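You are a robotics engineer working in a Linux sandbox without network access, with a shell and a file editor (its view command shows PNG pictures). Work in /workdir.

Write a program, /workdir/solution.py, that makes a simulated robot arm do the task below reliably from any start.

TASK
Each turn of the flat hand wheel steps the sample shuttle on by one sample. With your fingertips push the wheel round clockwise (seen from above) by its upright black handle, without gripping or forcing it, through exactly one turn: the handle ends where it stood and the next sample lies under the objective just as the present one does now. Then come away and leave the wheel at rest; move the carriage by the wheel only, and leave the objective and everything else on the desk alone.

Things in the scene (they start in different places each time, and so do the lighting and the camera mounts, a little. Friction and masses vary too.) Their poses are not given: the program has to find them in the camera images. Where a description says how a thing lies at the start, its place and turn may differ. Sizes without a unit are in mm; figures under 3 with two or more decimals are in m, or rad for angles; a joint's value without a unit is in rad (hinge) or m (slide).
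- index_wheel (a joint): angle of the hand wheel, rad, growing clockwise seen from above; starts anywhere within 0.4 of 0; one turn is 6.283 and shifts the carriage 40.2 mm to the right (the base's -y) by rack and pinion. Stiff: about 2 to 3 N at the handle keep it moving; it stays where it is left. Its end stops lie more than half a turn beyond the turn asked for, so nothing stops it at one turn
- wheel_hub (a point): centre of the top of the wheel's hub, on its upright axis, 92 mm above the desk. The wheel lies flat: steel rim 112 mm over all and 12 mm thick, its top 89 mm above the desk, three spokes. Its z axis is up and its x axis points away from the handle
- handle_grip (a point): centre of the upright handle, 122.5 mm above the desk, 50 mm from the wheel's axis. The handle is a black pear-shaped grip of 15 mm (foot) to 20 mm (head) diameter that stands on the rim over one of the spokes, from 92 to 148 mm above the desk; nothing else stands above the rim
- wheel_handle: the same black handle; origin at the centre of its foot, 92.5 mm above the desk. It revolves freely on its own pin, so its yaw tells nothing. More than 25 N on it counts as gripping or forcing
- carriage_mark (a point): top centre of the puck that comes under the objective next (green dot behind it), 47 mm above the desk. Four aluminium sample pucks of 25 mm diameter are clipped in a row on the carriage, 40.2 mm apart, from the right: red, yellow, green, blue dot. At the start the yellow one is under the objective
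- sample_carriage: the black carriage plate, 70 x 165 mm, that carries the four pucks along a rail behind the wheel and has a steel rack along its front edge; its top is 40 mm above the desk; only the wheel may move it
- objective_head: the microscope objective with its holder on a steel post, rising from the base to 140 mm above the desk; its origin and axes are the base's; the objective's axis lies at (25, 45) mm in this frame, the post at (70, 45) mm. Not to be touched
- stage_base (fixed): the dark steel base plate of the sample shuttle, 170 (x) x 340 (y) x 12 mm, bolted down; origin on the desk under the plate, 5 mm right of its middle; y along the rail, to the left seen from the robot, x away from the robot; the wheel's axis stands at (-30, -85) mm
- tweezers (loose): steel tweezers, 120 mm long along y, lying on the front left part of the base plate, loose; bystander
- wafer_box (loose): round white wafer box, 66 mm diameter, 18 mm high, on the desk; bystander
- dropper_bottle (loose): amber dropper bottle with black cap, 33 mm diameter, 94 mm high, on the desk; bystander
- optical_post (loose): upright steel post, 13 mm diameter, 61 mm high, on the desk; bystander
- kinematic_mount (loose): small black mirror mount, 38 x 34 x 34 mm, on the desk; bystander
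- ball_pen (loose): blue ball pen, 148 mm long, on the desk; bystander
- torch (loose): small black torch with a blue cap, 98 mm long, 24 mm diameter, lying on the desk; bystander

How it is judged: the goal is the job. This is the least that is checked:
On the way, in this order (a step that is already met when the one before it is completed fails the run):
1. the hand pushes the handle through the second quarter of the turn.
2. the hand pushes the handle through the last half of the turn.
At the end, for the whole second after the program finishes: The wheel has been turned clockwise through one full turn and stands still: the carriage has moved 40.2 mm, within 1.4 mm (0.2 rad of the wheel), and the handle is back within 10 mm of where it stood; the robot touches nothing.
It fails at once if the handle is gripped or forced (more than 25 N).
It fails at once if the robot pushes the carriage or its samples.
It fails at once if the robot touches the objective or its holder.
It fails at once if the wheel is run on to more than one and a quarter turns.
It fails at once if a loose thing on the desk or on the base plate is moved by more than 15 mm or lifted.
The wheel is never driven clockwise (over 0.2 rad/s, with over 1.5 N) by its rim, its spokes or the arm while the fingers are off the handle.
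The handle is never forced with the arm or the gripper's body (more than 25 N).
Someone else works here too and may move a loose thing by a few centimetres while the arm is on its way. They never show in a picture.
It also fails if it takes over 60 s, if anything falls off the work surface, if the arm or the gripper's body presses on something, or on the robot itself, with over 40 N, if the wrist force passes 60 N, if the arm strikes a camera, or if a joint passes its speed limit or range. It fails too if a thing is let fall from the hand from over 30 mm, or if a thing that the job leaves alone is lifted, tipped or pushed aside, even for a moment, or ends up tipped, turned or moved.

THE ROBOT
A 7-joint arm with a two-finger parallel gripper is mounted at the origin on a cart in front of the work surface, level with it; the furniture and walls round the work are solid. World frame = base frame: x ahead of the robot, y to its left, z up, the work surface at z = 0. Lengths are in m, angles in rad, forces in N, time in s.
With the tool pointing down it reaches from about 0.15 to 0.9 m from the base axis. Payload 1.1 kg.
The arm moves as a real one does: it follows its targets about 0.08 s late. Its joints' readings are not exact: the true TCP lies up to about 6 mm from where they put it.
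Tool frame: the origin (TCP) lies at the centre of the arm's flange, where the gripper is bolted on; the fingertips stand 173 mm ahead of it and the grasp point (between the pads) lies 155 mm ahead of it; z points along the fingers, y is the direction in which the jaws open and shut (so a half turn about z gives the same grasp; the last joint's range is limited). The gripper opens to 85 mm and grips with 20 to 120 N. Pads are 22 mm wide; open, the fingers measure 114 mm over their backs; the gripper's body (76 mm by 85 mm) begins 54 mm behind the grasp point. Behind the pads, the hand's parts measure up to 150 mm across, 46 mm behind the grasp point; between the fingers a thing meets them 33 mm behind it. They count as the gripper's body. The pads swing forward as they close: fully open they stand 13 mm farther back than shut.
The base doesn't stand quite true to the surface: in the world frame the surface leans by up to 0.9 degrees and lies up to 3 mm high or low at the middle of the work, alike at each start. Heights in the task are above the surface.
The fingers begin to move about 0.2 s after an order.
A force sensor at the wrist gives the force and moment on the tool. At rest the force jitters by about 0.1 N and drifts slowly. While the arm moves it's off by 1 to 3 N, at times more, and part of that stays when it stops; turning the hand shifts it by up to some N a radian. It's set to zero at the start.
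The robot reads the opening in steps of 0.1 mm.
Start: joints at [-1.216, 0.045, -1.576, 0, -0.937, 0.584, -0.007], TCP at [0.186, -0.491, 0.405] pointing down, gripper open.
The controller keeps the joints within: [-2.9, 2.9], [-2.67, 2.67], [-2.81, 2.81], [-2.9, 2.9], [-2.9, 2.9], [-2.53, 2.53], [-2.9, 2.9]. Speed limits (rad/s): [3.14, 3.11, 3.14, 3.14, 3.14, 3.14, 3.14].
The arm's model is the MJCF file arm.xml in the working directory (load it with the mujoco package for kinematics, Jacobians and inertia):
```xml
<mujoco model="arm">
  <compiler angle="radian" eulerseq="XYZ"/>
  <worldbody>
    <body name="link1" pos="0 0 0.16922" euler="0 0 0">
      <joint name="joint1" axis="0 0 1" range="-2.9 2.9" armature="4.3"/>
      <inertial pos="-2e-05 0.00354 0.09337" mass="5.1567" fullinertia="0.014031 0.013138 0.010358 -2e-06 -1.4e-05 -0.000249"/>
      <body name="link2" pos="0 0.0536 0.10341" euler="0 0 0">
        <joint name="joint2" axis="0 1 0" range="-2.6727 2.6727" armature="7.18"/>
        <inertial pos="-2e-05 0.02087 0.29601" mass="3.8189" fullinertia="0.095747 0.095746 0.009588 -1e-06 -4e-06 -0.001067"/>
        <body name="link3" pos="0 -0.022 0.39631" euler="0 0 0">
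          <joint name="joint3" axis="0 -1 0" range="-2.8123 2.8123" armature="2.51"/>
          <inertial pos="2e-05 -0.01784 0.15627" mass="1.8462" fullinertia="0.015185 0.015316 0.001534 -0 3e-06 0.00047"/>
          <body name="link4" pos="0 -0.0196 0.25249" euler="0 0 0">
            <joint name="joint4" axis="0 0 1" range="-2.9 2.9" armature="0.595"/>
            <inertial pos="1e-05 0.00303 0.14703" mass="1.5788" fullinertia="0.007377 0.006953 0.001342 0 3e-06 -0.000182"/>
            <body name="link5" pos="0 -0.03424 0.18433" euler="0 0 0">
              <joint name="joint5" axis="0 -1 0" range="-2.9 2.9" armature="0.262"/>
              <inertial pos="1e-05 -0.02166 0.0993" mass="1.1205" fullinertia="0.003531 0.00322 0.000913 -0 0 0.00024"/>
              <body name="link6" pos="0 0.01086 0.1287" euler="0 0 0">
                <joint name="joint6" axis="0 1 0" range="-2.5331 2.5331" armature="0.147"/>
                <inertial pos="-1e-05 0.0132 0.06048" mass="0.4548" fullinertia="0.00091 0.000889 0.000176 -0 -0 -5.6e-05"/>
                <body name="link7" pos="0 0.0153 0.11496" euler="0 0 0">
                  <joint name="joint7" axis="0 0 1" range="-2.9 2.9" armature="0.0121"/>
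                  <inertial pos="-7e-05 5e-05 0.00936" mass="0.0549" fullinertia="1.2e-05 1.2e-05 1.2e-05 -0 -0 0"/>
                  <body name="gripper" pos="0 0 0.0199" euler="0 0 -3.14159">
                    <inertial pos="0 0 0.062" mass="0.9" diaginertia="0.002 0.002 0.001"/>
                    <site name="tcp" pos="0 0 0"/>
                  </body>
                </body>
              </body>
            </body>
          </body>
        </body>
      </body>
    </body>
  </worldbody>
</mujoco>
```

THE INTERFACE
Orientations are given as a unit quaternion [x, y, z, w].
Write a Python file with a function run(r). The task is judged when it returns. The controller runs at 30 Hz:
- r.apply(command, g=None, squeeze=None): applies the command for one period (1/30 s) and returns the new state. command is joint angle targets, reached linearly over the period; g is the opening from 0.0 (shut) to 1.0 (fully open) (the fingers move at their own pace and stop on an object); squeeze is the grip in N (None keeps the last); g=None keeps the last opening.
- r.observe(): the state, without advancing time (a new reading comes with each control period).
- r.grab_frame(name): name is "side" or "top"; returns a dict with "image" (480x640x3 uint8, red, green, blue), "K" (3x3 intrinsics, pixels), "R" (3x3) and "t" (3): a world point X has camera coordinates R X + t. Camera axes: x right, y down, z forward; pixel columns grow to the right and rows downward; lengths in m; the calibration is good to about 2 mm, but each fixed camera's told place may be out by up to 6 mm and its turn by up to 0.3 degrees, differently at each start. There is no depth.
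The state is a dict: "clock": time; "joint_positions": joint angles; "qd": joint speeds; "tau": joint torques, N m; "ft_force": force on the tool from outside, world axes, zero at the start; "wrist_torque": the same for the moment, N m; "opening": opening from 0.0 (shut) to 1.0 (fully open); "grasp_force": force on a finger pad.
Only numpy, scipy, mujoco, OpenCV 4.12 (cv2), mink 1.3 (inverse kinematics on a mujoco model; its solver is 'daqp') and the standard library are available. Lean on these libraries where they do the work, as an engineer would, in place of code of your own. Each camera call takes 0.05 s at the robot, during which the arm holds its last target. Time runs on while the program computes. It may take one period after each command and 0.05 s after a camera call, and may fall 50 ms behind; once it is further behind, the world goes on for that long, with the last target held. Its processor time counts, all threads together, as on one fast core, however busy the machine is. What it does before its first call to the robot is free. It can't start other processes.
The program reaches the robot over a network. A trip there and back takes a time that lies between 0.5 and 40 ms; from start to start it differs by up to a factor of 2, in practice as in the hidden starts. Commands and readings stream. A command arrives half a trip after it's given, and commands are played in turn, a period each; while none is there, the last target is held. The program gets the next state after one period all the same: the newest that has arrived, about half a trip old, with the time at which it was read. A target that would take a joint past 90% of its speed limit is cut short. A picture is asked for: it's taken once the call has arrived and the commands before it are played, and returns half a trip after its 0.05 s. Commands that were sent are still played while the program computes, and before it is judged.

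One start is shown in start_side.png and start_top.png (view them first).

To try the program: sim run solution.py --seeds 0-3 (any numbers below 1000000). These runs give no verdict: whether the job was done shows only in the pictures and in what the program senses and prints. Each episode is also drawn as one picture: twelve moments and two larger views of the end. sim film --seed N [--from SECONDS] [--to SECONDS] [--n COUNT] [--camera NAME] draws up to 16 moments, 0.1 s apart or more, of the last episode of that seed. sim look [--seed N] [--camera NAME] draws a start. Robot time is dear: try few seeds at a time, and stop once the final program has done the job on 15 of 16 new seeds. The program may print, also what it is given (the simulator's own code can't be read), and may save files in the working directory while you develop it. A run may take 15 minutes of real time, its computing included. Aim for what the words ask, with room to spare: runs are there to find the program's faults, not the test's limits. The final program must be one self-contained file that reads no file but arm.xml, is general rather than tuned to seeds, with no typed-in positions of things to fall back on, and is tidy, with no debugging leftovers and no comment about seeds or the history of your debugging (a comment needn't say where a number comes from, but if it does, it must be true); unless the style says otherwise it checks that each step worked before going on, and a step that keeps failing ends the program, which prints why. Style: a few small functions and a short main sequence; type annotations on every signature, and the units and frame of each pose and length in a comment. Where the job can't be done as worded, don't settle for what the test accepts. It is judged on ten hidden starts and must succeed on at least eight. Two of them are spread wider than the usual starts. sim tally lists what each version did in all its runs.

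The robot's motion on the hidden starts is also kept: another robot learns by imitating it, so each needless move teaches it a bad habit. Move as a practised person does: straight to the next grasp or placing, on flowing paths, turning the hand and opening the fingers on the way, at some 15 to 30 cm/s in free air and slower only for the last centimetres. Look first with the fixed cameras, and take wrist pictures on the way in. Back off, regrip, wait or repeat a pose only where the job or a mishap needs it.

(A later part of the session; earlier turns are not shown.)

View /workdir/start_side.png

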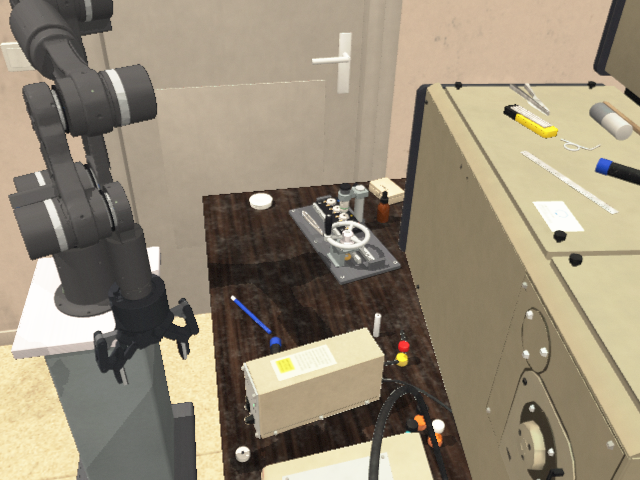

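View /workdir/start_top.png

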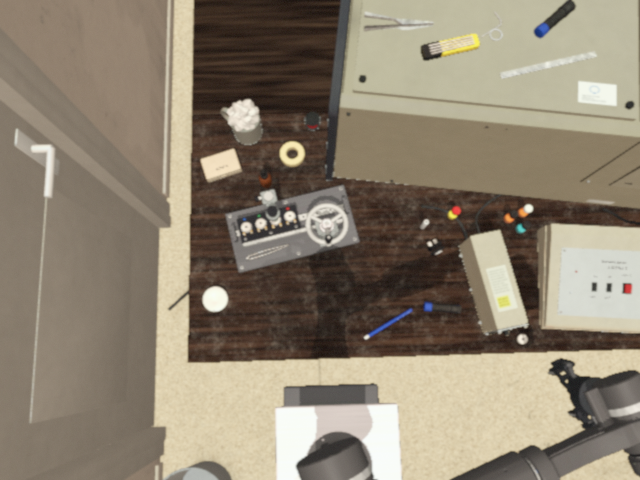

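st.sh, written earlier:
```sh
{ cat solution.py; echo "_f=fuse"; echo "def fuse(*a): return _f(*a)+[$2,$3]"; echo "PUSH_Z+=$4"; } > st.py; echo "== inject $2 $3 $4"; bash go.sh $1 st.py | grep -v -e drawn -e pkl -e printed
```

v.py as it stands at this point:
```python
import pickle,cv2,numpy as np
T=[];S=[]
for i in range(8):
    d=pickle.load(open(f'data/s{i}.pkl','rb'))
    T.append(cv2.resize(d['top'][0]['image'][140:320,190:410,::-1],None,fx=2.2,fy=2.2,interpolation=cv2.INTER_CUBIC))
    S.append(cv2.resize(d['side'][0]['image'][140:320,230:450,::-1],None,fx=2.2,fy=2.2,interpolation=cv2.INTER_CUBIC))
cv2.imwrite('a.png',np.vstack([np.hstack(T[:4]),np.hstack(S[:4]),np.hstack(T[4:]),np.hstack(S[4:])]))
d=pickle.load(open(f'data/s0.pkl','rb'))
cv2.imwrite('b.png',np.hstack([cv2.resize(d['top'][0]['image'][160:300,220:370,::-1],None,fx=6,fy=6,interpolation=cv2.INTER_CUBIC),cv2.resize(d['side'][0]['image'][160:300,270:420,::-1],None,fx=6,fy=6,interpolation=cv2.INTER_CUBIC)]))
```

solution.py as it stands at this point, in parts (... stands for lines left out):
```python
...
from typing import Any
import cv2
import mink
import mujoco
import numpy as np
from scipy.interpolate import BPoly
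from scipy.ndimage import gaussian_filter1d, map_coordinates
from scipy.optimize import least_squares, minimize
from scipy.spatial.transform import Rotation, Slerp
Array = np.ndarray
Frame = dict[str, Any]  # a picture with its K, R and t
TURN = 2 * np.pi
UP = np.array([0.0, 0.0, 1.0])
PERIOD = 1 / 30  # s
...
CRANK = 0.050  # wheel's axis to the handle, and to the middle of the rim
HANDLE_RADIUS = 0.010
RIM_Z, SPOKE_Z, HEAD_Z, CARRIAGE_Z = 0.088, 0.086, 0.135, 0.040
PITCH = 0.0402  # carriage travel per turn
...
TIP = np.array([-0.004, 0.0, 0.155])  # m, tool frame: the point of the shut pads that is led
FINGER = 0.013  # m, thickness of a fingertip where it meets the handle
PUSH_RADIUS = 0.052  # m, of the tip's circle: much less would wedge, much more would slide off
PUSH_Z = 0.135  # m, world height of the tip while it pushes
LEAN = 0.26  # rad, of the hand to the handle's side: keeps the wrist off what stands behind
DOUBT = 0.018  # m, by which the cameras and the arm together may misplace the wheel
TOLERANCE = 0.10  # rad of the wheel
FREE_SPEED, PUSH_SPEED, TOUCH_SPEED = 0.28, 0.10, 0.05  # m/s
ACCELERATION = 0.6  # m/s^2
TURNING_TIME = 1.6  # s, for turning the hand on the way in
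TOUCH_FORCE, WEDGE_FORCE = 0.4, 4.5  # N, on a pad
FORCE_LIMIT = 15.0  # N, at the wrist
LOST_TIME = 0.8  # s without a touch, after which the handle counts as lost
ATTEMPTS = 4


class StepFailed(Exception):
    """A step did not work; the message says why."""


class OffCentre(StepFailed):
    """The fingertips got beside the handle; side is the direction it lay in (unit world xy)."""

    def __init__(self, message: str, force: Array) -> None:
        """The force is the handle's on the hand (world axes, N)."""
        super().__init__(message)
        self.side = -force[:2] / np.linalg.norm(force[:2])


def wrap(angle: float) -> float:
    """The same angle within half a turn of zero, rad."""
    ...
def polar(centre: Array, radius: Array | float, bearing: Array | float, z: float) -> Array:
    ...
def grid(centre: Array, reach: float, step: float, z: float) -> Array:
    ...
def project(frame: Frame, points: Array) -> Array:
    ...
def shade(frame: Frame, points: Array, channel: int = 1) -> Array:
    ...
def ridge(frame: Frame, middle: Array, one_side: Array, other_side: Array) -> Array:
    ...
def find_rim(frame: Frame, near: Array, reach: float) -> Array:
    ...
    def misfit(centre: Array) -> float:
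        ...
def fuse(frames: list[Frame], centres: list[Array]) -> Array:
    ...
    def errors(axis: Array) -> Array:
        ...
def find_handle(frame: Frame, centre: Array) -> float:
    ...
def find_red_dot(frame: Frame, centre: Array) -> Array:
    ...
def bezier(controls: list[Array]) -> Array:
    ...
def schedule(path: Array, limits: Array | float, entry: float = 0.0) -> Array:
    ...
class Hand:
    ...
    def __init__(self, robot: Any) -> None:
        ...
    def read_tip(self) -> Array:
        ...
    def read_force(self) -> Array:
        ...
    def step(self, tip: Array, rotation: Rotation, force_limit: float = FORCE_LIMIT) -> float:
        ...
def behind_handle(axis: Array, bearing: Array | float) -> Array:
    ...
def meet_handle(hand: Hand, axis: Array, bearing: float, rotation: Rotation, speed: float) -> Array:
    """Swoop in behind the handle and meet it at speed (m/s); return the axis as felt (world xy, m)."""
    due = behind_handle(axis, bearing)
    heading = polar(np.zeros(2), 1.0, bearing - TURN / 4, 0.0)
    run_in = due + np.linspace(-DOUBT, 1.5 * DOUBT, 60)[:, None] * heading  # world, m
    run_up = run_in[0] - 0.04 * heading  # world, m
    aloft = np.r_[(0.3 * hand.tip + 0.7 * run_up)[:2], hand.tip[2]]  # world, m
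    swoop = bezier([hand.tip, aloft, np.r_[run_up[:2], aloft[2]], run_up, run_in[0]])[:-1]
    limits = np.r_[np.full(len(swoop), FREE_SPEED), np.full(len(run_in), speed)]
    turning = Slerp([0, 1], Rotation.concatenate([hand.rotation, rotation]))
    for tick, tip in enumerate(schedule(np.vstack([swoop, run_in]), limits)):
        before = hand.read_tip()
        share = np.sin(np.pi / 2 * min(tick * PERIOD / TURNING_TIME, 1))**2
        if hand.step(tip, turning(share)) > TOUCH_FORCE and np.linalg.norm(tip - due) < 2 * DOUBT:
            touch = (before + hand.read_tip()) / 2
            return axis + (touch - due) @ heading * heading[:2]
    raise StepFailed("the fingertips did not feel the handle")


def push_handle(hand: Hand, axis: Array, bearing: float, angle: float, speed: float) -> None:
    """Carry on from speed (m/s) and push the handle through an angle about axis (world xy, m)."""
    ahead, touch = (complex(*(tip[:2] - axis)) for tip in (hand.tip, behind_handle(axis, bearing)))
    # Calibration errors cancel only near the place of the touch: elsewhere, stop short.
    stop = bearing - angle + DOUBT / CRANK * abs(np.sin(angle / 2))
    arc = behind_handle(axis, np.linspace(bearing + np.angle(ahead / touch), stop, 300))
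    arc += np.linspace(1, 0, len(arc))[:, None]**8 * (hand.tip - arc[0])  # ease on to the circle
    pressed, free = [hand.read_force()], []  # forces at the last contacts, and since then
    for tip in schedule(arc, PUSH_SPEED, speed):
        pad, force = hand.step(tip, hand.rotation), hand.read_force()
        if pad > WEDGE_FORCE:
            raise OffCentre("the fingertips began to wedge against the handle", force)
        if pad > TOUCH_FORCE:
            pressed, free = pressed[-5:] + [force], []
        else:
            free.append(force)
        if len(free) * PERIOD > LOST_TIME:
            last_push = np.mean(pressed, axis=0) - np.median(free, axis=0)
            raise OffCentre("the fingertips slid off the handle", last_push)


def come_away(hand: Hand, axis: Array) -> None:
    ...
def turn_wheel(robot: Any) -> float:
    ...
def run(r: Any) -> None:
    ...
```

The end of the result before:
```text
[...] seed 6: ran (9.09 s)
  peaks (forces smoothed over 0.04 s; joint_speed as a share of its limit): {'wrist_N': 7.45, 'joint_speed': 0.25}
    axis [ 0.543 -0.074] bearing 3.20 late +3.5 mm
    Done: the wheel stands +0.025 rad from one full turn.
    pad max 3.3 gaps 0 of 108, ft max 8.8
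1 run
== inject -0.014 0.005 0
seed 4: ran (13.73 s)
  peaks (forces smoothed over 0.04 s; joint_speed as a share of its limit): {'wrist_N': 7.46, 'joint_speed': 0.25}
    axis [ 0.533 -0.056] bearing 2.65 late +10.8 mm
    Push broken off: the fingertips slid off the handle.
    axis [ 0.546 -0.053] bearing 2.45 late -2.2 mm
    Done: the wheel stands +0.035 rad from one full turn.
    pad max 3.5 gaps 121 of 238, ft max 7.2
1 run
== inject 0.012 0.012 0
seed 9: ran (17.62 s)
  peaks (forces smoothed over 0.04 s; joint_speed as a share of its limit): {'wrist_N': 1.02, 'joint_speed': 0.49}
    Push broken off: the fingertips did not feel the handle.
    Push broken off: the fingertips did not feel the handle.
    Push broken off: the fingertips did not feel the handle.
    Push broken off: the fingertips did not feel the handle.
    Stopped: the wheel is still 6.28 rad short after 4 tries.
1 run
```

```bash
cd /workdir; python - <<'E'
s=open('solution.py').read()
def sub(a,b):
    global s
    assert s.count(a)==1,a
    s=s.replace(a,b)
sub('''message: str, force: Array) -> None:
        """The force is the handle's on the hand (world axes, N)."""
''','''message: str, side: Array) -> None:
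''')
sub("-force[:2] / np.linalg.norm(force[:2])","side[:2] / np.linalg.norm(side[:2])")
sub("side is the direction it lay in (unit world xy).","side is the world direction in which it lay.")
sub('handle", force)','handle", -force)');sub('handle", last_push)','handle", -last_push)')
sub('''    raise StepFailed("the fingertips did not feel the handle")''','''    # The run-in lies a little inside the handle's circle, so a miss is likelier on that side.
    raise OffCentre("the fingertips did not feel the handle", np.cross(UP, heading))''')
open('solution.py','w').write(s)
E
bash st.sh 9 0.012 0.012 0; cat solution.py; sim run solution.py --seeds 100-107
```

```text
== inject 0.012 0.012 0
seed 9: ran (16.06 s)
  peaks (forces smoothed over 0.04 s; joint_speed as a share of its limit): {'wrist_N': 20.09, 'joint_speed': 0.49}
    Push broken off: the fingertips did not feel the handle.
    axis [0.581 0.001] bearing 3.93 late -4.1 mm
    Push broken off: the fingertips began to wedge against the handle.
    axis [ 0.576 -0.008] bearing 3.67 late -6.4 mm
    Done: the wheel stands -0.035 rad from one full turn.
    pad max 7.9 gaps 73 of 191, ft max 20.9
1 run
"""Push a hand wheel clockwise through one turn by its handle, with shut fingertips.

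The handle spins on its pin, so it rolls round the fingertips and the hand need not turn.
The fingertips stop one lap after the place where they first felt the handle, so errors in
the cameras' and the arm's calibration cancel.
Lengths are in m, angles in rad, times in s. Points and rotations are in the world (base)
frame. A bearing is an angle about the wheel's axis, anticlockwise from the world's +x.
"""
from typing import Any

import cv2
import mink
import mujoco
import numpy as np
from scipy.interpolate import BPoly
from scipy.ndimage import gaussian_filter1d, map_coordinates
from scipy.optimize import least_squares, minimize
from scipy.spatial.transform import Rotation, Slerp

Array = np.ndarray
Frame = dict[str, Any]  # a picture with its K, R and t

TURN = 2 * np.pi
UP = np.array([0.0, 0.0, 1.0])
PERIOD = 1 / 30  # s

# The shuttle, m; heights are above the desk.
CRANK = 0.050  # wheel's axis to the handle, and to the middle of the rim
HANDLE_RADIUS = 0.010
RIM_Z, SPOKE_Z, HEAD_Z, CARRIAGE_Z = 0.088, 0.086, 0.135, 0.040
PITCH = 0.0402  # carriage travel per turn

# The hand and its motion.
TIP = np.array([-0.004, 0.0, 0.155])  # m, tool frame: the point of the shut pads that is led
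FINGER = 0.013  # m, thickness of a fingertip where it meets the handle
PUSH_RADIUS = 0.052  # m, of the tip's circle: much less would wedge, much more would slide off
PUSH_Z = 0.135  # m, world height of the tip while it pushes
LEAN = 0.26  # rad, of the hand to the handle's side: keeps the wrist off what stands behind
DOUBT = 0.018  # m, by which the cameras and the arm together may misplace the wheel
TOLERANCE = 0.10  # rad of the wheel
FREE_SPEED, PUSH_SPEED, TOUCH_SPEED = 0.28, 0.10, 0.05  # m/s
ACCELERATION = 0.6  # m/s^2
TURNING_TIME = 1.6  # s, for turning the hand on the way in
TOUCH_FORCE, WEDGE_FORCE = 0.4, 4.5  # N, on a pad
FORCE_LIMIT = 15.0  # N, at the wrist
LOST_TIME = 0.8  # s without a touch, after which the handle counts as lost
ATTEMPTS = 4


class StepFailed(Exception):
    """A step did not work; the message says why."""


class OffCentre(StepFailed):
    """The fingertips got beside the handle; side is the world direction in which it lay."""

    def __init__(self, message: str, side: Array) -> None:
        super().__init__(message)
        self.side = side[:2] / np.linalg.norm(side[:2])


def wrap(angle: float) -> float:
    """The same angle within half a turn of zero, rad."""
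    return (angle + np.pi) % TURN - np.pi


def polar(centre: Array, radius: Array | float, bearing: Array | float, z: float) -> Array:
    """World points (m) at a radius (m) and bearing (rad) from centre (world xy, m), at height z."""
    x, y = centre[0] + radius * np.cos(bearing), centre[1] + radius * np.sin(bearing)
    return np.stack(np.broadcast_arrays(x, y, z), axis=-1)


def grid(centre: Array, reach: float, step: float, z: float) -> Array:
    """A level square of world points (m) about centre (world xy, m)."""
    ticks = step * np.arange(-round(reach / step), round(reach / step) + 1)
    return np.stack(np.broadcast_arrays(centre[0] + ticks[:, None], centre[1] + ticks, z), axis=-1)


def project(frame: Frame, points: Array) -> Array:
    """Pixels (column, row) of world points (m)."""
    rays = (points @ np.transpose(frame["R"]) + frame["t"]) @ np.transpose(frame["K"])
    return rays[..., :2] / rays[..., 2:]


def shade(frame: Frame, points: Array, channel: int = 1) -> Array:
    """One colour channel (0 to 255) of the picture at world points (m)."""
    pixels = project(frame, points)
    return map_coordinates(frame["image"][..., channel], [pixels[..., 1], pixels[..., 0]],
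                           order=1, output=np.float32, mode="nearest")


def ridge(frame: Frame, middle: Array, one_side: Array, other_side: Array) -> Array:
    """How far (-1 to 1) the middle points outshine both their neighbours (world points, m)."""
    bright = shade(frame, middle)
    steps = [np.tanh((bright - shade(frame, side)) / 60) for side in (one_side, other_side)]
    return (steps[0] + steps[1] + 2 * np.minimum(*steps)) / 4


def find_rim(frame: Frame, near: Array, reach: float) -> Array:
    """The wheel's axis as this camera sees it (world xy, m), within reach (m) of near."""
    bearings = np.linspace(0, TURN, 90, endpoint=False)

    def misfit(centre: Array) -> float:
        rings = (polar(centre, CRANK + offset, bearings, RIM_Z) for offset in (0, -0.009, 0.009))
        return -float(ridge(frame, *rings).mean())

    step = 0.002  # m
    points = grid(near, reach, step, RIM_Z)
    off_rim = (np.linalg.norm(grid(np.zeros(2), 0.066, step, 0), axis=-1) - CRANK) / 0.006
    ring = (1 - off_rim**2) * np.exp(-off_rim**2 / 2)
    match = cv2.filter2D(shade(frame, points), -1, ring - ring.mean())
    guess = points.reshape(-1, 3)[match.argmax(), :2]
    fit = minimize(misfit, guess, method="Nelder-Mead",
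                   options={"initial_simplex": guess + step * np.eye(3, 2), "fatol": 1e-3})
    if -fit.fun < 0.2:
        raise StepFailed("the wheel's rim is not to be seen")
    return fit.x


def fuse(frames: list[Frame], centres: list[Array]) -> Array:
    """The axis (world xy, m) that agrees best with where each camera sees it."""
    def errors(axis: Array) -> Array:
        return np.concatenate([project(frame, np.r_[axis, RIM_Z]) - project(frame, np.r_[seen, RIM_Z])
                               for frame, seen in zip(frames, centres)])

    return least_squares(errors, centres[0]).x


def find_handle(frame: Frame, centre: Array) -> float:
    """The handle's bearing (rad) about centre (world xy, m): by its black head, then the spokes."""
    bearings = np.arange(0, TURN, 0.02)
    heads = polar(centre, CRANK, bearings[:, None], HEAD_Z)
    outline = polar(np.zeros(2), 0.7 * HANDLE_RADIUS, np.linspace(0, TURN, 16, endpoint=False), 0)
    darkest = bearings[shade(frame, heads + outline).mean(axis=1).argmin()]

    bearings = darkest + np.arange(-0.2, 0.2, 0.005)
    spokes = bearings[:, None, None] + TURN / 3 * np.arange(3)[:, None]
    radii = np.linspace(0.020, 0.040, 11)  # m
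    lines = (polar(centre, radii, spokes + offset / radii, SPOKE_Z) for offset in (0, -0.007, 0.007))
    score = gaussian_filter1d(np.maximum(ridge(frame, *lines), 0).mean(axis=(1, 2)), 6)
    if score.max() < 0.08:
        raise StepFailed("the handle and the spokes are not to be seen")
    return float(bearings[score.argmax()])


def find_red_dot(frame: Frame, centre: Array) -> Array:
    """The carriage's red dot (world point, m), near the wheel at centre (world xy, m)."""
    points = grid(centre, 0.135, 0.0015, CARRIAGE_Z)
    points = points[np.linalg.norm(points[..., :2] - centre, axis=-1) < 0.135]
    red, green, blue = (shade(frame, points, channel) for channel in range(3))
    redness = red - green - 2 * np.abs(green - blue)
    if redness.max() < 20:
        raise StepFailed("the carriage's red dot is not to be seen")
    dot = np.linalg.norm(points - points[redness.argmax()], axis=1) < 0.008
    return np.average(points[dot], axis=0, weights=np.maximum(redness[dot] - redness.max() / 3, 0))


def bezier(controls: list[Array]) -> Array:
    """A smooth path through space from its control points (world, m)."""
    return BPoly(np.array(controls)[:, None], [0, 1])(np.linspace(0, 1, 200))


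def schedule(path: Array, limits: Array | float, entry: float = 0.0) -> Array:
    """One point per period along a path (world, m), from the entry speed to rest (speeds in m/s)."""
    steps = np.diff(path, axis=0)
    lengths = np.linalg.norm(steps, axis=1)
    bends = np.linalg.norm(np.diff(steps / lengths[:, None], axis=0), axis=1) / lengths[1:]
    squares = np.minimum(np.square(limits), np.r_[entry**2, ACCELERATION / (bends + 1e-6), 0])
    gain = 2 * ACCELERATION * np.r_[0, np.cumsum(lengths)]
    squares = np.minimum(gain + np.minimum.accumulate(squares - gain),
                         np.minimum.accumulate((squares + gain)[::-1])[::-1] - gain)
    speeds = np.sqrt(np.maximum(squares, 0))
    times = np.r_[0, np.cumsum(2 * lengths / (speeds[:-1] + speeds[1:]))]
    ticks = np.arange(0, times[-1] + 4 * PERIOD, PERIOD)  # the arm follows a little late
    points = np.column_stack([np.interp(ticks, times, coordinate) for coordinate in path.T])
    return gaussian_filter1d(points, 1, axis=0, mode="nearest")[1:]


class Hand:
    """Leads the shut fingertips; tip (m) and rotation are their latest targets in the world."""

    def __init__(self, robot: Any) -> None:
        model = mujoco.MjModel.from_xml_path("arm.xml")
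        self.robot = robot
        self.target = mink.Configuration(model, np.array(robot.observe()["joint_positions"]))
        self.reading = mink.Configuration(model)
        self.pose = mink.FrameTask("tcp", "site", position_cost=1.0, orientation_cost=0.3)
        self.posture = mink.PostureTask(model, cost=0.002)
        self.posture.set_target_from_configuration(self.target)
        self.limits = [mink.ConfigurationLimit(model)]
        tcp = self.target.get_transform_frame_to_world("tcp", "site")
        self.rotation = Rotation.from_matrix(tcp.rotation().as_matrix())
        self.tip = tcp.apply(TIP)

    def read_tip(self) -> Array:
        """Where the joints' readings put the fingertips (world, m)."""
        self.reading.update(np.array(self.robot.observe()["joint_positions"]))
        return self.reading.get_transform_frame_to_world("tcp", "site").apply(TIP)

    def read_force(self) -> Array:
        """The force on the hand (world axes, N)."""
        return np.array(self.robot.observe()["ft_force"])

    def step(self, tip: Array, rotation: Rotation, force_limit: float = FORCE_LIMIT) -> float:
        """Aim the fingertips at a world pose (m) for one period; return the force on a pad (N)."""
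        self.tip, self.rotation = tip, rotation
        self.pose.set_target(mink.SE3.from_rotation_and_translation(
            mink.SO3.from_matrix(rotation.as_matrix()), tip - rotation.apply(TIP)))
        for _ in range(2):
            speeds = mink.solve_ik(self.target, [self.pose, self.posture], PERIOD, "daqp",
                                   limits=self.limits)
            self.target.integrate_inplace(speeds, PERIOD)
        state = self.robot.apply(self.target.q, g=0.0, squeeze=20)
        force = np.linalg.norm(state["ft_force"])
        if force > force_limit:
            raise StepFailed(f"the hand met {force:.0f} N of resistance")
        return state["grasp_force"]


def behind_handle(axis: Array, bearing: Array | float) -> Array:
    """Where the fingertips (world, m) touch a handle at this bearing about axis (world xy, m)."""
    lag = np.arcsin((HANDLE_RADIUS + FINGER) / PUSH_RADIUS)  # rad
    return polar(axis, PUSH_RADIUS, bearing + lag, PUSH_Z)


def meet_handle(hand: Hand, axis: Array, bearing: float, rotation: Rotation, speed: float) -> Array:
    """Swoop in behind the handle and meet it at speed (m/s); return the axis as felt (world xy, m)."""
    due = behind_handle(axis, bearing)
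    heading = polar(np.zeros(2), 1.0, bearing - TURN / 4, 0.0)
    run_in = due + np.linspace(-DOUBT, 1.5 * DOUBT, 60)[:, None] * heading  # world, m
    run_up = run_in[0] - 0.04 * heading  # world, m
    aloft = np.r_[(0.3 * hand.tip + 0.7 * run_up)[:2], hand.tip[2]]  # world, m
    swoop = bezier([hand.tip, aloft, np.r_[run_up[:2], aloft[2]], run_up, run_in[0]])[:-1]
    limits = np.r_[np.full(len(swoop), FREE_SPEED), np.full(len(run_in), speed)]
    turning = Slerp([0, 1], Rotation.concatenate([hand.rotation, rotation]))
    for tick, tip in enumerate(schedule(np.vstack([swoop, run_in]), limits)):
        before = hand.read_tip()
        share = np.sin(np.pi / 2 * min(tick * PERIOD / TURNING_TIME, 1))**2
        if hand.step(tip, turning(share)) > TOUCH_FORCE and np.linalg.norm(tip - due) < 2 * DOUBT:
            touch = (before + hand.read_tip()) / 2
            return axis + (touch - due) @ heading * heading[:2]
    # The run-in lies a little inside the handle's circle, so a miss is likelier on that side.
    raise OffCentre("the fingertips did not feel the handle", np.cross(UP, heading))


def push_handle(hand: Hand, axis: Array, bearing: float, angle: float, speed: float) -> None:
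    """Carry on from speed (m/s) and push the handle through an angle about axis (world xy, m)."""
    ahead, touch = (complex(*(tip[:2] - axis)) for tip in (hand.tip, behind_handle(axis, bearing)))
    # Calibration errors cancel only near the place of the touch: elsewhere, stop short.
    stop = bearing - angle + DOUBT / CRANK * abs(np.sin(angle / 2))
    arc = behind_handle(axis, np.linspace(bearing + np.angle(ahead / touch), stop, 300))
    arc += np.linspace(1, 0, len(arc))[:, None]**8 * (hand.tip - arc[0])  # ease on to the circle
    pressed, free = [hand.read_force()], []  # forces at the last contacts, and since then
    for tip in schedule(arc, PUSH_SPEED, speed):
        pad, force = hand.step(tip, hand.rotation), hand.read_force()
        if pad > WEDGE_FORCE:
            raise OffCentre("the fingertips began to wedge against the handle", -force)
        if pad > TOUCH_FORCE:
            pressed, free = pressed[-5:] + [force], []
        else:
            free.append(force)
        if len(free) * PERIOD > LOST_TIME:
            last_push = np.mean(pressed, axis=0) - np.median(free, axis=0)
            raise OffCentre("the fingertips slid off the handle", -last_push)


def come_away(hand: Hand, axis: Array) -> None:
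    """Back off the handle and up, then aside so that the top camera sees the wheel at axis."""
    back = np.cross(UP, hand.tip - np.r_[axis, 0])
    back /= np.linalg.norm(back)
    aside = np.r_[axis + [-0.08, -0.17], 0.22]  # world, m: back the way the hand came
    clear = hand.tip + 0.02 * back  # world, m
    for tip in schedule(bezier([hand.tip, clear, np.r_[clear[:2], aside[2]], aside]), FREE_SPEED):
        hand.step(tip, hand.rotation, force_limit=np.inf)


def turn_wheel(robot: Any) -> float:
    """Do the job; return the angle (rad) by which the wheel ends short of one turn."""
    hand = Hand(robot)
    top, side = robot.grab_frame("top"), robot.grab_frame("side")
    seen_axis = find_rim(top, np.array([0.5, 0.0]), 0.4)  # world, m: search the arm's whole reach
    axis = fuse([top, side], [seen_axis, find_rim(side, seen_axis, 0.1)])
    goal = find_handle(top, seen_axis)
    red_dot = find_red_dot(top, seen_axis)
    # Tool in the world: a finger's back faces the handle squarely where the turn begins and ends.
    rotation = Rotation.from_euler("ZY", [goal, np.pi + LEAN])

    left = TURN  # rad
    for _ in range(ATTEMPTS):
        speed = min(TOUCH_SPEED, CRANK * left / 0.5)  # m/s: half a second or more to stop in
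        try:
            axis = meet_handle(hand, axis, goal + left, rotation, speed)
            push_handle(hand, axis, goal + left, left, speed)
        except StepFailed as mishap:
            print(f"Push broken off: {mishap}.")
            if isinstance(mishap, OffCentre):
                axis = axis + HANDLE_RADIUS * mishap.side
        come_away(hand, axis)
        # The carriage tells which turn the wheel is in, the handle where in that turn.
        top = robot.grab_frame("top")
        roughly = TURN * (1 - np.linalg.norm(find_red_dot(top, seen_axis) - red_dot) / PITCH)
        left = roughly + wrap(find_handle(top, seen_axis) - goal - roughly)
        if abs(left) < TOLERANCE:
            return left
        if left < 0:
            raise StepFailed(f"the wheel ran {-left:.2f} rad past one turn")
    raise StepFailed(f"the wheel is still {left:.2f} rad short after {ATTEMPTS} tries")


def run(r: Any) -> None:
    try:
        print(f"Done: the wheel stands {-turn_wheel(r):+.3f} rad from one full turn.")
    except StepFailed as failure:
        print(f"Stopped: {failure}.")
seed 100: ran (9.31 s)
  peaks (forces smoothed over 0.04 s; joint_speed as a share of its limit): {'wrist_N': 3.68, 'joint_speed': 0.2}
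  printed:
    Done: the wheel stands +0.020 rad from one full turn.
seed 101: ran (9.33 s)
  peaks (forces smoothed over 0.04 s; joint_speed as a share of its limit): {'wrist_N': 3.51, 'joint_speed': 0.28}
  printed:
    Done: the wheel stands -0.030 rad from one full turn.
seed 102: ran (9.53 s)
  peaks (forces smoothed over 0.04 s; joint_speed as a share of its limit): {'wrist_N': 3.74, 'joint_speed': 0.31}
  printed:
    Done: the wheel stands -0.020 rad from one full turn.
seed 103: ran (9.14 s)
  peaks (forces smoothed over 0.04 s; joint_speed as a share of its limit): {'wrist_N': 3.95, 'joint_speed': 0.27}
  printed:
    Done: the wheel stands +0.000 rad from one full turn.
seed 104: ran (9.23 s)
  peaks (forces smoothed over 0.04 s; joint_speed as a share of its limit): {'wrist_N': 3.69, 'joint_speed': 0.26}
  printed:
    Done: the wheel stands +0.025 rad from one full turn.
seed 105: ran (9.36 s)
  peaks (forces smoothed over 0.04 s; joint_speed as a share of its limit): {'wrist_N': 3.72, 'joint_speed': 0.33}
  printed:
    Done: the wheel stands +0.000 rad from one full turn.
seed 106: ran (9.27 s)
  peaks (forces smoothed over 0.04 s; joint_speed as a share of its limit): {'wrist_N': 3.85, 'joint_speed': 0.37}
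  printed:
    Done: the wheel stands +0.010 rad from one full turn.
seed 107: ran (9.02 s)
  peaks (forces smoothed over 0.04 s; joint_speed as a share of its limit): {'wrist_N': 3.68, 'joint_speed': 0.35}
  printed:
    Done: the wheel stands +0.005 rad from one full turn.
seed 100 drawn, picture: /workdir/pics/film_40_100.png
seed 101 drawn, picture: /workdir/pics/film_40_101.png
seed 102 drawn, picture: /workdir/pics/film_40_102.png
seed 103 drawn, picture: /workdir/pics/film_40_103.png
seed 104 drawn, picture: /workdir/pics/film_40_104.png
seed 105 drawn, picture: /workdir/pics/film_40_105.png
seed 106 drawn, picture: /workdir/pics/film_40_106.png
seed 107 drawn, picture: /workdir/pics/film_40_107.png
8 run
```

```bash
cd /workdir; python - <<'E'
import pickle
from solution import *
rng=np.random.default_rng(0);bad=0;W=np.zeros(3);n=0
def per(top,side,end):
    a=find_rim(top,np.array([.5,0]),.4);ax=fuse([top,side],[a,find_rim(side,a,.1)])
    return ax,wrap(find_handle(end,a)-find_handle(top,a)),np.linalg.norm(find_red_dot(end,a)-find_red_dot(top,a))
for s in range(10):
    _,fr=pickle.load(open(f'data/e{s}.pkl','rb'));F=[fr[0][2],fr[1][2],fr[-1][2]];ref=per(*F);print(s,'carriage mm %.1f'%(ref[2]*1e3))
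    for gain in (.5,.7,1,1.3,1.5):
        t=gain*rng.uniform(.88,1.12,3);n+=1
        G=[dict(f,image=np.clip(cv2.GaussianBlur(f['image'],(0,0),.5)*t+rng.normal(0,3,f['image'].shape),0,255).astype(np.uint8)) for f in F]
        try:
            o=per(*G);e=[np.linalg.norm(o[0]-ref[0])*1e3,abs(o[1]-ref[1]),abs(o[2]-ref[2])*1e3];W=np.maximum(W,e)
            if e[0]>3 or e[1]>.05 or e[2]>3: print(' off',s,t,e)
        except StepFailed as x: print(' fail',s,t,x)
print(n,W)
E
```

View /workdir/pics/film_40_102.png

```text
0 carriage mm 40.1
1 carriage mm 39.9
2 carriage mm 39.9
 fail 2 [1.591894   1.64195386 1.50275104] the wheel's rim is not to be seen
3 carriage mm 40.1
4 carriage mm 39.9
5 carriage mm 40.0
 off 5 [1.33395491 1.64365052 1.33903542] [np.float64(0.7487302743245934), 0.16999999999999993, np.float64(0.36199960467520054)]
6 carriage mm 40.2
 fail 6 [1.57093679 1.45139295 1.67248901] the wheel's rim is not to be seen
7 carriage mm 40.1
8 carriage mm 40.5
 fail 8 [0.44778008 0.55276962 0.51222112] the carriage's red dot is not to be seen
9 carriage mm 40.0
50 [1.84740845 0.17       1.3376696 ]
```

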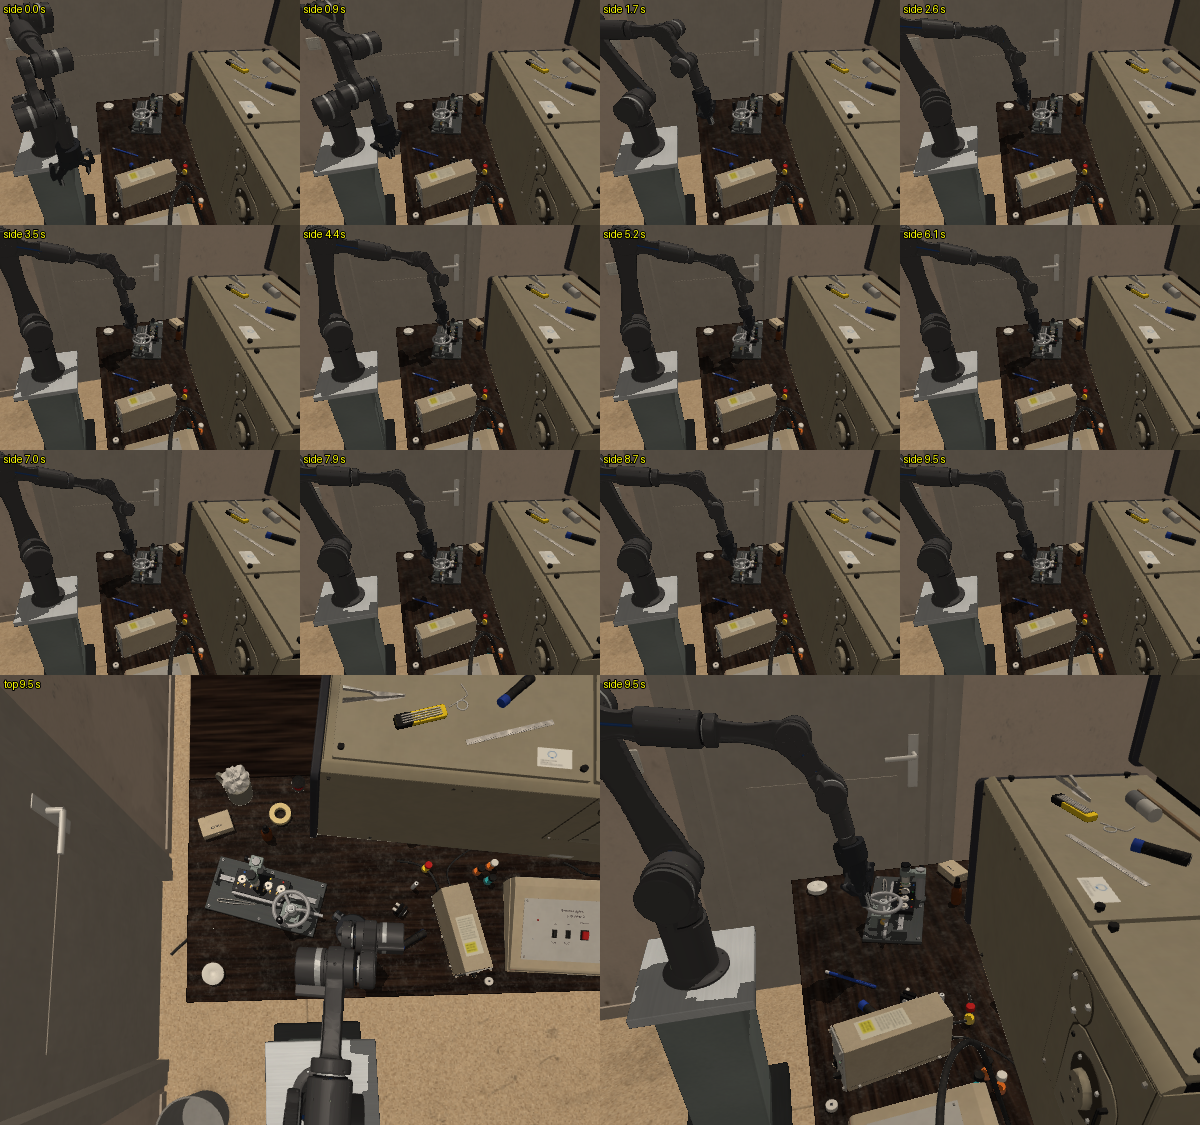

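```bash
cd /workdir; cp solution.py v2.py; python - <<'E'
s=open('solution.py').read()
def sub(a,b):
    global s
    assert s.count(a)==1,a
    s=s.replace(a,b)
sub("    aside = np.r_[axis + [-0.08, -0.17], 0.22]","    overhang = max(hand.rotation.apply(-0.35 * UP)[1], 0)  # m, of the leaning wrist, to the left\n    aside = np.r_[axis + [-0.08, -0.19 - overhang], 0.22]")
sub("red - green - 2 * np.abs(green - blue)","red - 1.3 * green - np.abs(green - blue)")
sub("redness.max() < 20","redness.max() < 10")
sub("search the arm's whole reach","all the desk ahead")
open('solution.py','w').write(s)
import pickle,numpy as np,v2,solution
from solution import *
d=pickle.load(open('data/s0.pkl','rb'));T=d['top'][0]
class R:
    def observe(s): return d['s']
    def apply(s,q,**k): return d['s']
for M in (v2,solution):
  out=[]
  for ax in ([.45,.1],[.45,-.12],[.5,.05],[.65,.1],[.65,-.12]):
    ax=np.array(ax);row=[]
    for g in np.pi+np.array([-1,-.5,0,1]):
        h=M.Hand(R());rot=Rotation.from_euler('ZY',[g,np.pi+LEAN]);sl=Slerp([0,1],Rotation.concatenate([h.rotation,rot]));p=h.tip
        for u in np.linspace(0,1,40):h.step(p+(behind_handle(ax,g)-p)*u,sl(u))
        M.come_away(h,ax);c=project(T,np.r_[ax,.088]);best=1e9
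        for b,lo,hi in (('link5',-.04,.1),('link6',-.1,.04),('link3',-.06,.12)):
            X=h.target.get_transform_frame_to_world(b,'body')
            P=np.array([X.apply(np.array([.042*np.cos(a),y,.042*np.sin(a)])) for y in np.linspace(lo,hi,6) for a in np.linspace(0,6.28,13)])
            best=min(best,np.linalg.norm(project(T,P)-c,axis=1).min()*2.55-56)
        row.append(round(best))
    out.append(row)
  print(M.__name__,'view clearance mm',out)
for s in range(10):
    _,fr=pickle.load(open(f'data/e{s}.pkl','rb'));a=find_rim(fr[0][2],np.array([.5,0]),.4);o=[]
    for f in (fr[0][2],fr[-1][2]):
        P=grid(a,.135,.0015,.04);P=P[np.linalg.norm(P[...,:2]-a,axis=-1)<.135];r,g,b=(shade(f,P,c) for c in range(3));far=np.linalg.norm(P-find_red_dot(f,a),axis=1)>.012
        for v in (r-g-2*abs(g-b),r-1.3*g-abs(g-b)):o.append((int(v[~far].max()),int(v[far].max())))
    print(s,o)
E
```

```text
v2 view clearance mm [[48, 102, 145, 199], [87, 150, 206, 271], [36, 81, 139, 202], [-22, 17, 74, 158], [39, 100, 156, 235]]
solution view clearance mm [[115, 146, 164, 221], [191, 216, 228, 298], [122, 150, 163, 227], [71, 90, 102, 184], [158, 174, 179, 261]]
0 [(109, 4), (93, -2), (109, 4), (93, -1)]
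1 [(114, 5), (102, 0), (104, 5), (92, -1)]
2 [(70, 5), (60, -1), (101, 5), (85, -1)]
3 [(100, 7), (77, -2), (100, 7), (77, -2)]
4 [(104, 7), (85, -1), (103, 8), (85, 0)]
5 [(98, 5), (81, -2), (89, 6), (72, 0)]
6 [(85, 9), (62, -4), (73, 10), (49, -2)]
7 [(86, 6), (67, 0), (95, 7), (75, 0)]
8 [(82, 7), (66, 1), (90, 5), (73, -2)]
9 [(89, 6), (66, -1), (96, 6), (73, 0)]
```

```bash
cd /workdir; sim run solution.py --seeds 200-215 | grep -v printed | sed 's/(forces.*limit)//'; sim tally | tail -4
python - <<'E'
import glob,cv2,numpy as np
I=[cv2.resize(cv2.imread(glob.glob(f'pics/film_*_{s}.png')[0])[800:980,180:420],None,fx=2,fy=2,interpolation=cv2.INTER_CUBIC) for s in range(200,216)]
cv2.imwrite('a.png',(255*(np.vstack([np.hstack(I[i:i+4]) for i in range(0,16,4)])/255)**.7).astype(np.uint8))
E
```

View /workdir/a.png

```text
seed 200: ran (9.04 s)
  peaks : {'wrist_N': 3.91, 'joint_speed': 0.38}
    Done: the wheel stands -0.025 rad from one full turn.
seed 201: ran (9.07 s)
  peaks : {'wrist_N': 4.02, 'joint_speed': 0.24}
    Done: the wheel stands +0.010 rad from one full turn.
seed 202: ran (8.97 s)
  peaks : {'wrist_N': 4.2, 'joint_speed': 0.22}
    Done: the wheel stands +0.015 rad from one full turn.
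seed 203: ran (9.44 s)
  peaks : {'wrist_N': 3.96, 'joint_speed': 0.3}
    Done: the wheel stands +0.010 rad from one full turn.
seed 204: ran (9.48 s)
  peaks : {'wrist_N': 3.67, 'joint_speed': 0.31}
    Done: the wheel stands +0.010 rad from one full turn.
seed 205: ran (8.87 s)
  peaks : {'wrist_N': 3.97, 'joint_speed': 0.35}
    Done: the wheel stands +0.015 rad from one full turn.
seed 206: ran (8.99 s)
  peaks : {'wrist_N': 4.12, 'joint_speed': 0.21}
    Done: the wheel stands +0.015 rad from one full turn.
seed 207: ran (9.27 s)
  peaks : {'wrist_N': 3.61, 'joint_speed': 0.22}
    Done: the wheel stands +0.010 rad from one full turn.
seed 208: ran (8.94 s)
  peaks : {'wrist_N': 4.04, 'joint_speed': 0.34}
    Done: the wheel stands -0.005 rad from one full turn.
seed 209: ran (9.33 s)
  peaks : {'wrist_N': 3.9, 'joint_speed': 0.23}
    Done: the wheel stands -0.005 rad from one full turn.
seed 210: ran (9.88 s)
  peaks : {'wrist_N': 3.36, 'joint_speed': 0.27}
    Done: the wheel stands -0.005 rad from one full turn.
seed 211: ran (9.23 s)
  peaks : {'wrist_N': 3.94, 'joint_speed': 0.46}
    Done: the wheel stands +0.010 rad from one full turn.
seed 212: ran (9.37 s)
  peaks : {'wrist_N': 3.81, 'joint_speed': 0.45}
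    Done: the wheel stands +0.000 rad from one full turn.
seed 213: ran (9.42 s)
  peaks : {'wrist_N': 3.57, 'joint_speed': 0.4}
    Done: the wheel stands +0.015 rad from one full turn.
seed 214: ran (9.09 s)
  peaks : {'wrist_N': 3.89, 'joint_speed': 0.41}
    Done: the wheel stands -0.005 rad from one full turn.
seed 215: ran (9.01 s)
  peaks : {'wrist_N': 4.03, 'joint_speed': 0.25}
    Done: the wheel stands +0.005 rad from one full turn.
seed 200 drawn, picture: /workdir/pics/film_56_200.png
seed 201 drawn, picture: /workdir/pics/film_56_201.png
seed 202 drawn, picture: /workdir/pics/film_56_202.png
seed 203 drawn, picture: /workdir/pics/film_56_203.png
seed 204 drawn, picture: /workdir/pics/film_56_204.png
seed 205 drawn, picture: /workdir/pics/film_56_205.png
seed 206 drawn, picture: /workdir/pics/film_56_206.png
seed 207 drawn, picture: /workdir/pics/film_56_207.png
seed 208 drawn, picture: /workdir/pics/film_56_208.png
seed 209 drawn, picture: /workdir/pics/film_56_209.png
seed 210 drawn, picture: /workdir/pics/film_56_210.png
seed 211 drawn, picture: /workdir/pics/film_56_211.png
seed 212 drawn, picture: /workdir/pics/film_56_212.png
seed 213 drawn, picture: /workdir/pics/film_56_213.png
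seed 214 drawn, picture: /workdir/pics/film_56_214.png
seed 215 drawn, picture: /workdir/pics/film_56_215.png
16 run
version 15, dev.py: 1 runs, on seeds 9; peak wrist force 1 N, highest fall 0 mm, largest shift of a thing to be left alone 0 mm
version 16, dev.py: 1 runs, on seeds 9; peak wrist force 20 N, highest fall 0 mm, largest shift of a thing to be left alone 0 mm
version 17, solution.py: 8 runs, on seeds 100-107; peak wrist force 4 N, highest fall 0 mm, largest shift of a thing to be left alone 0 mm
version 18, solution.py as it stands: 16 runs, on seeds 200-215; peak wrist force 4 N, highest fall 0 mm, largest shift of a thing to be left alone 0 mm
```

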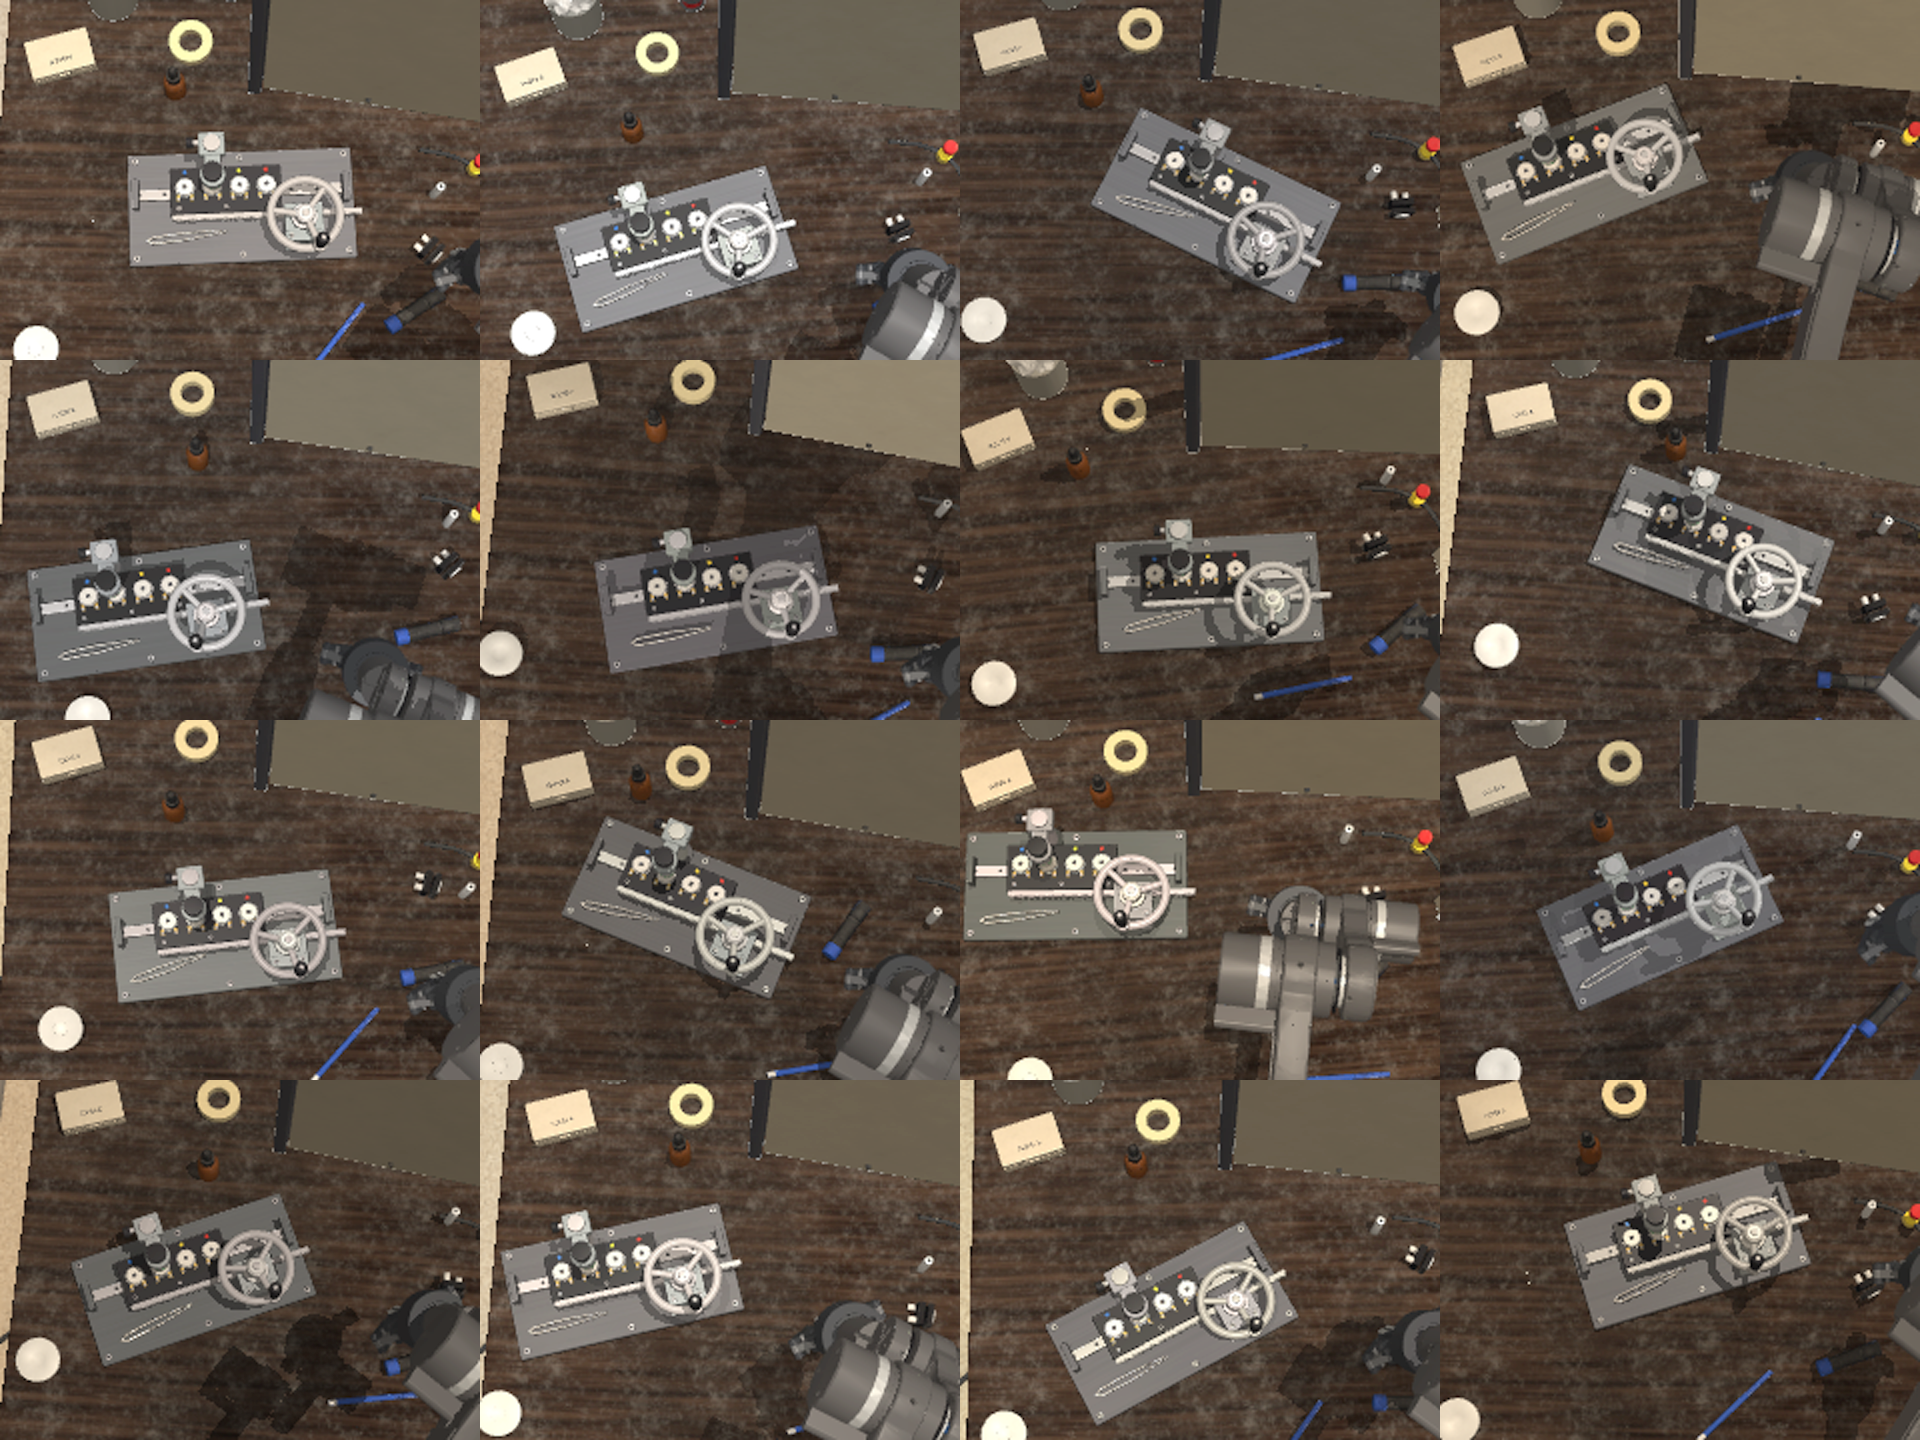

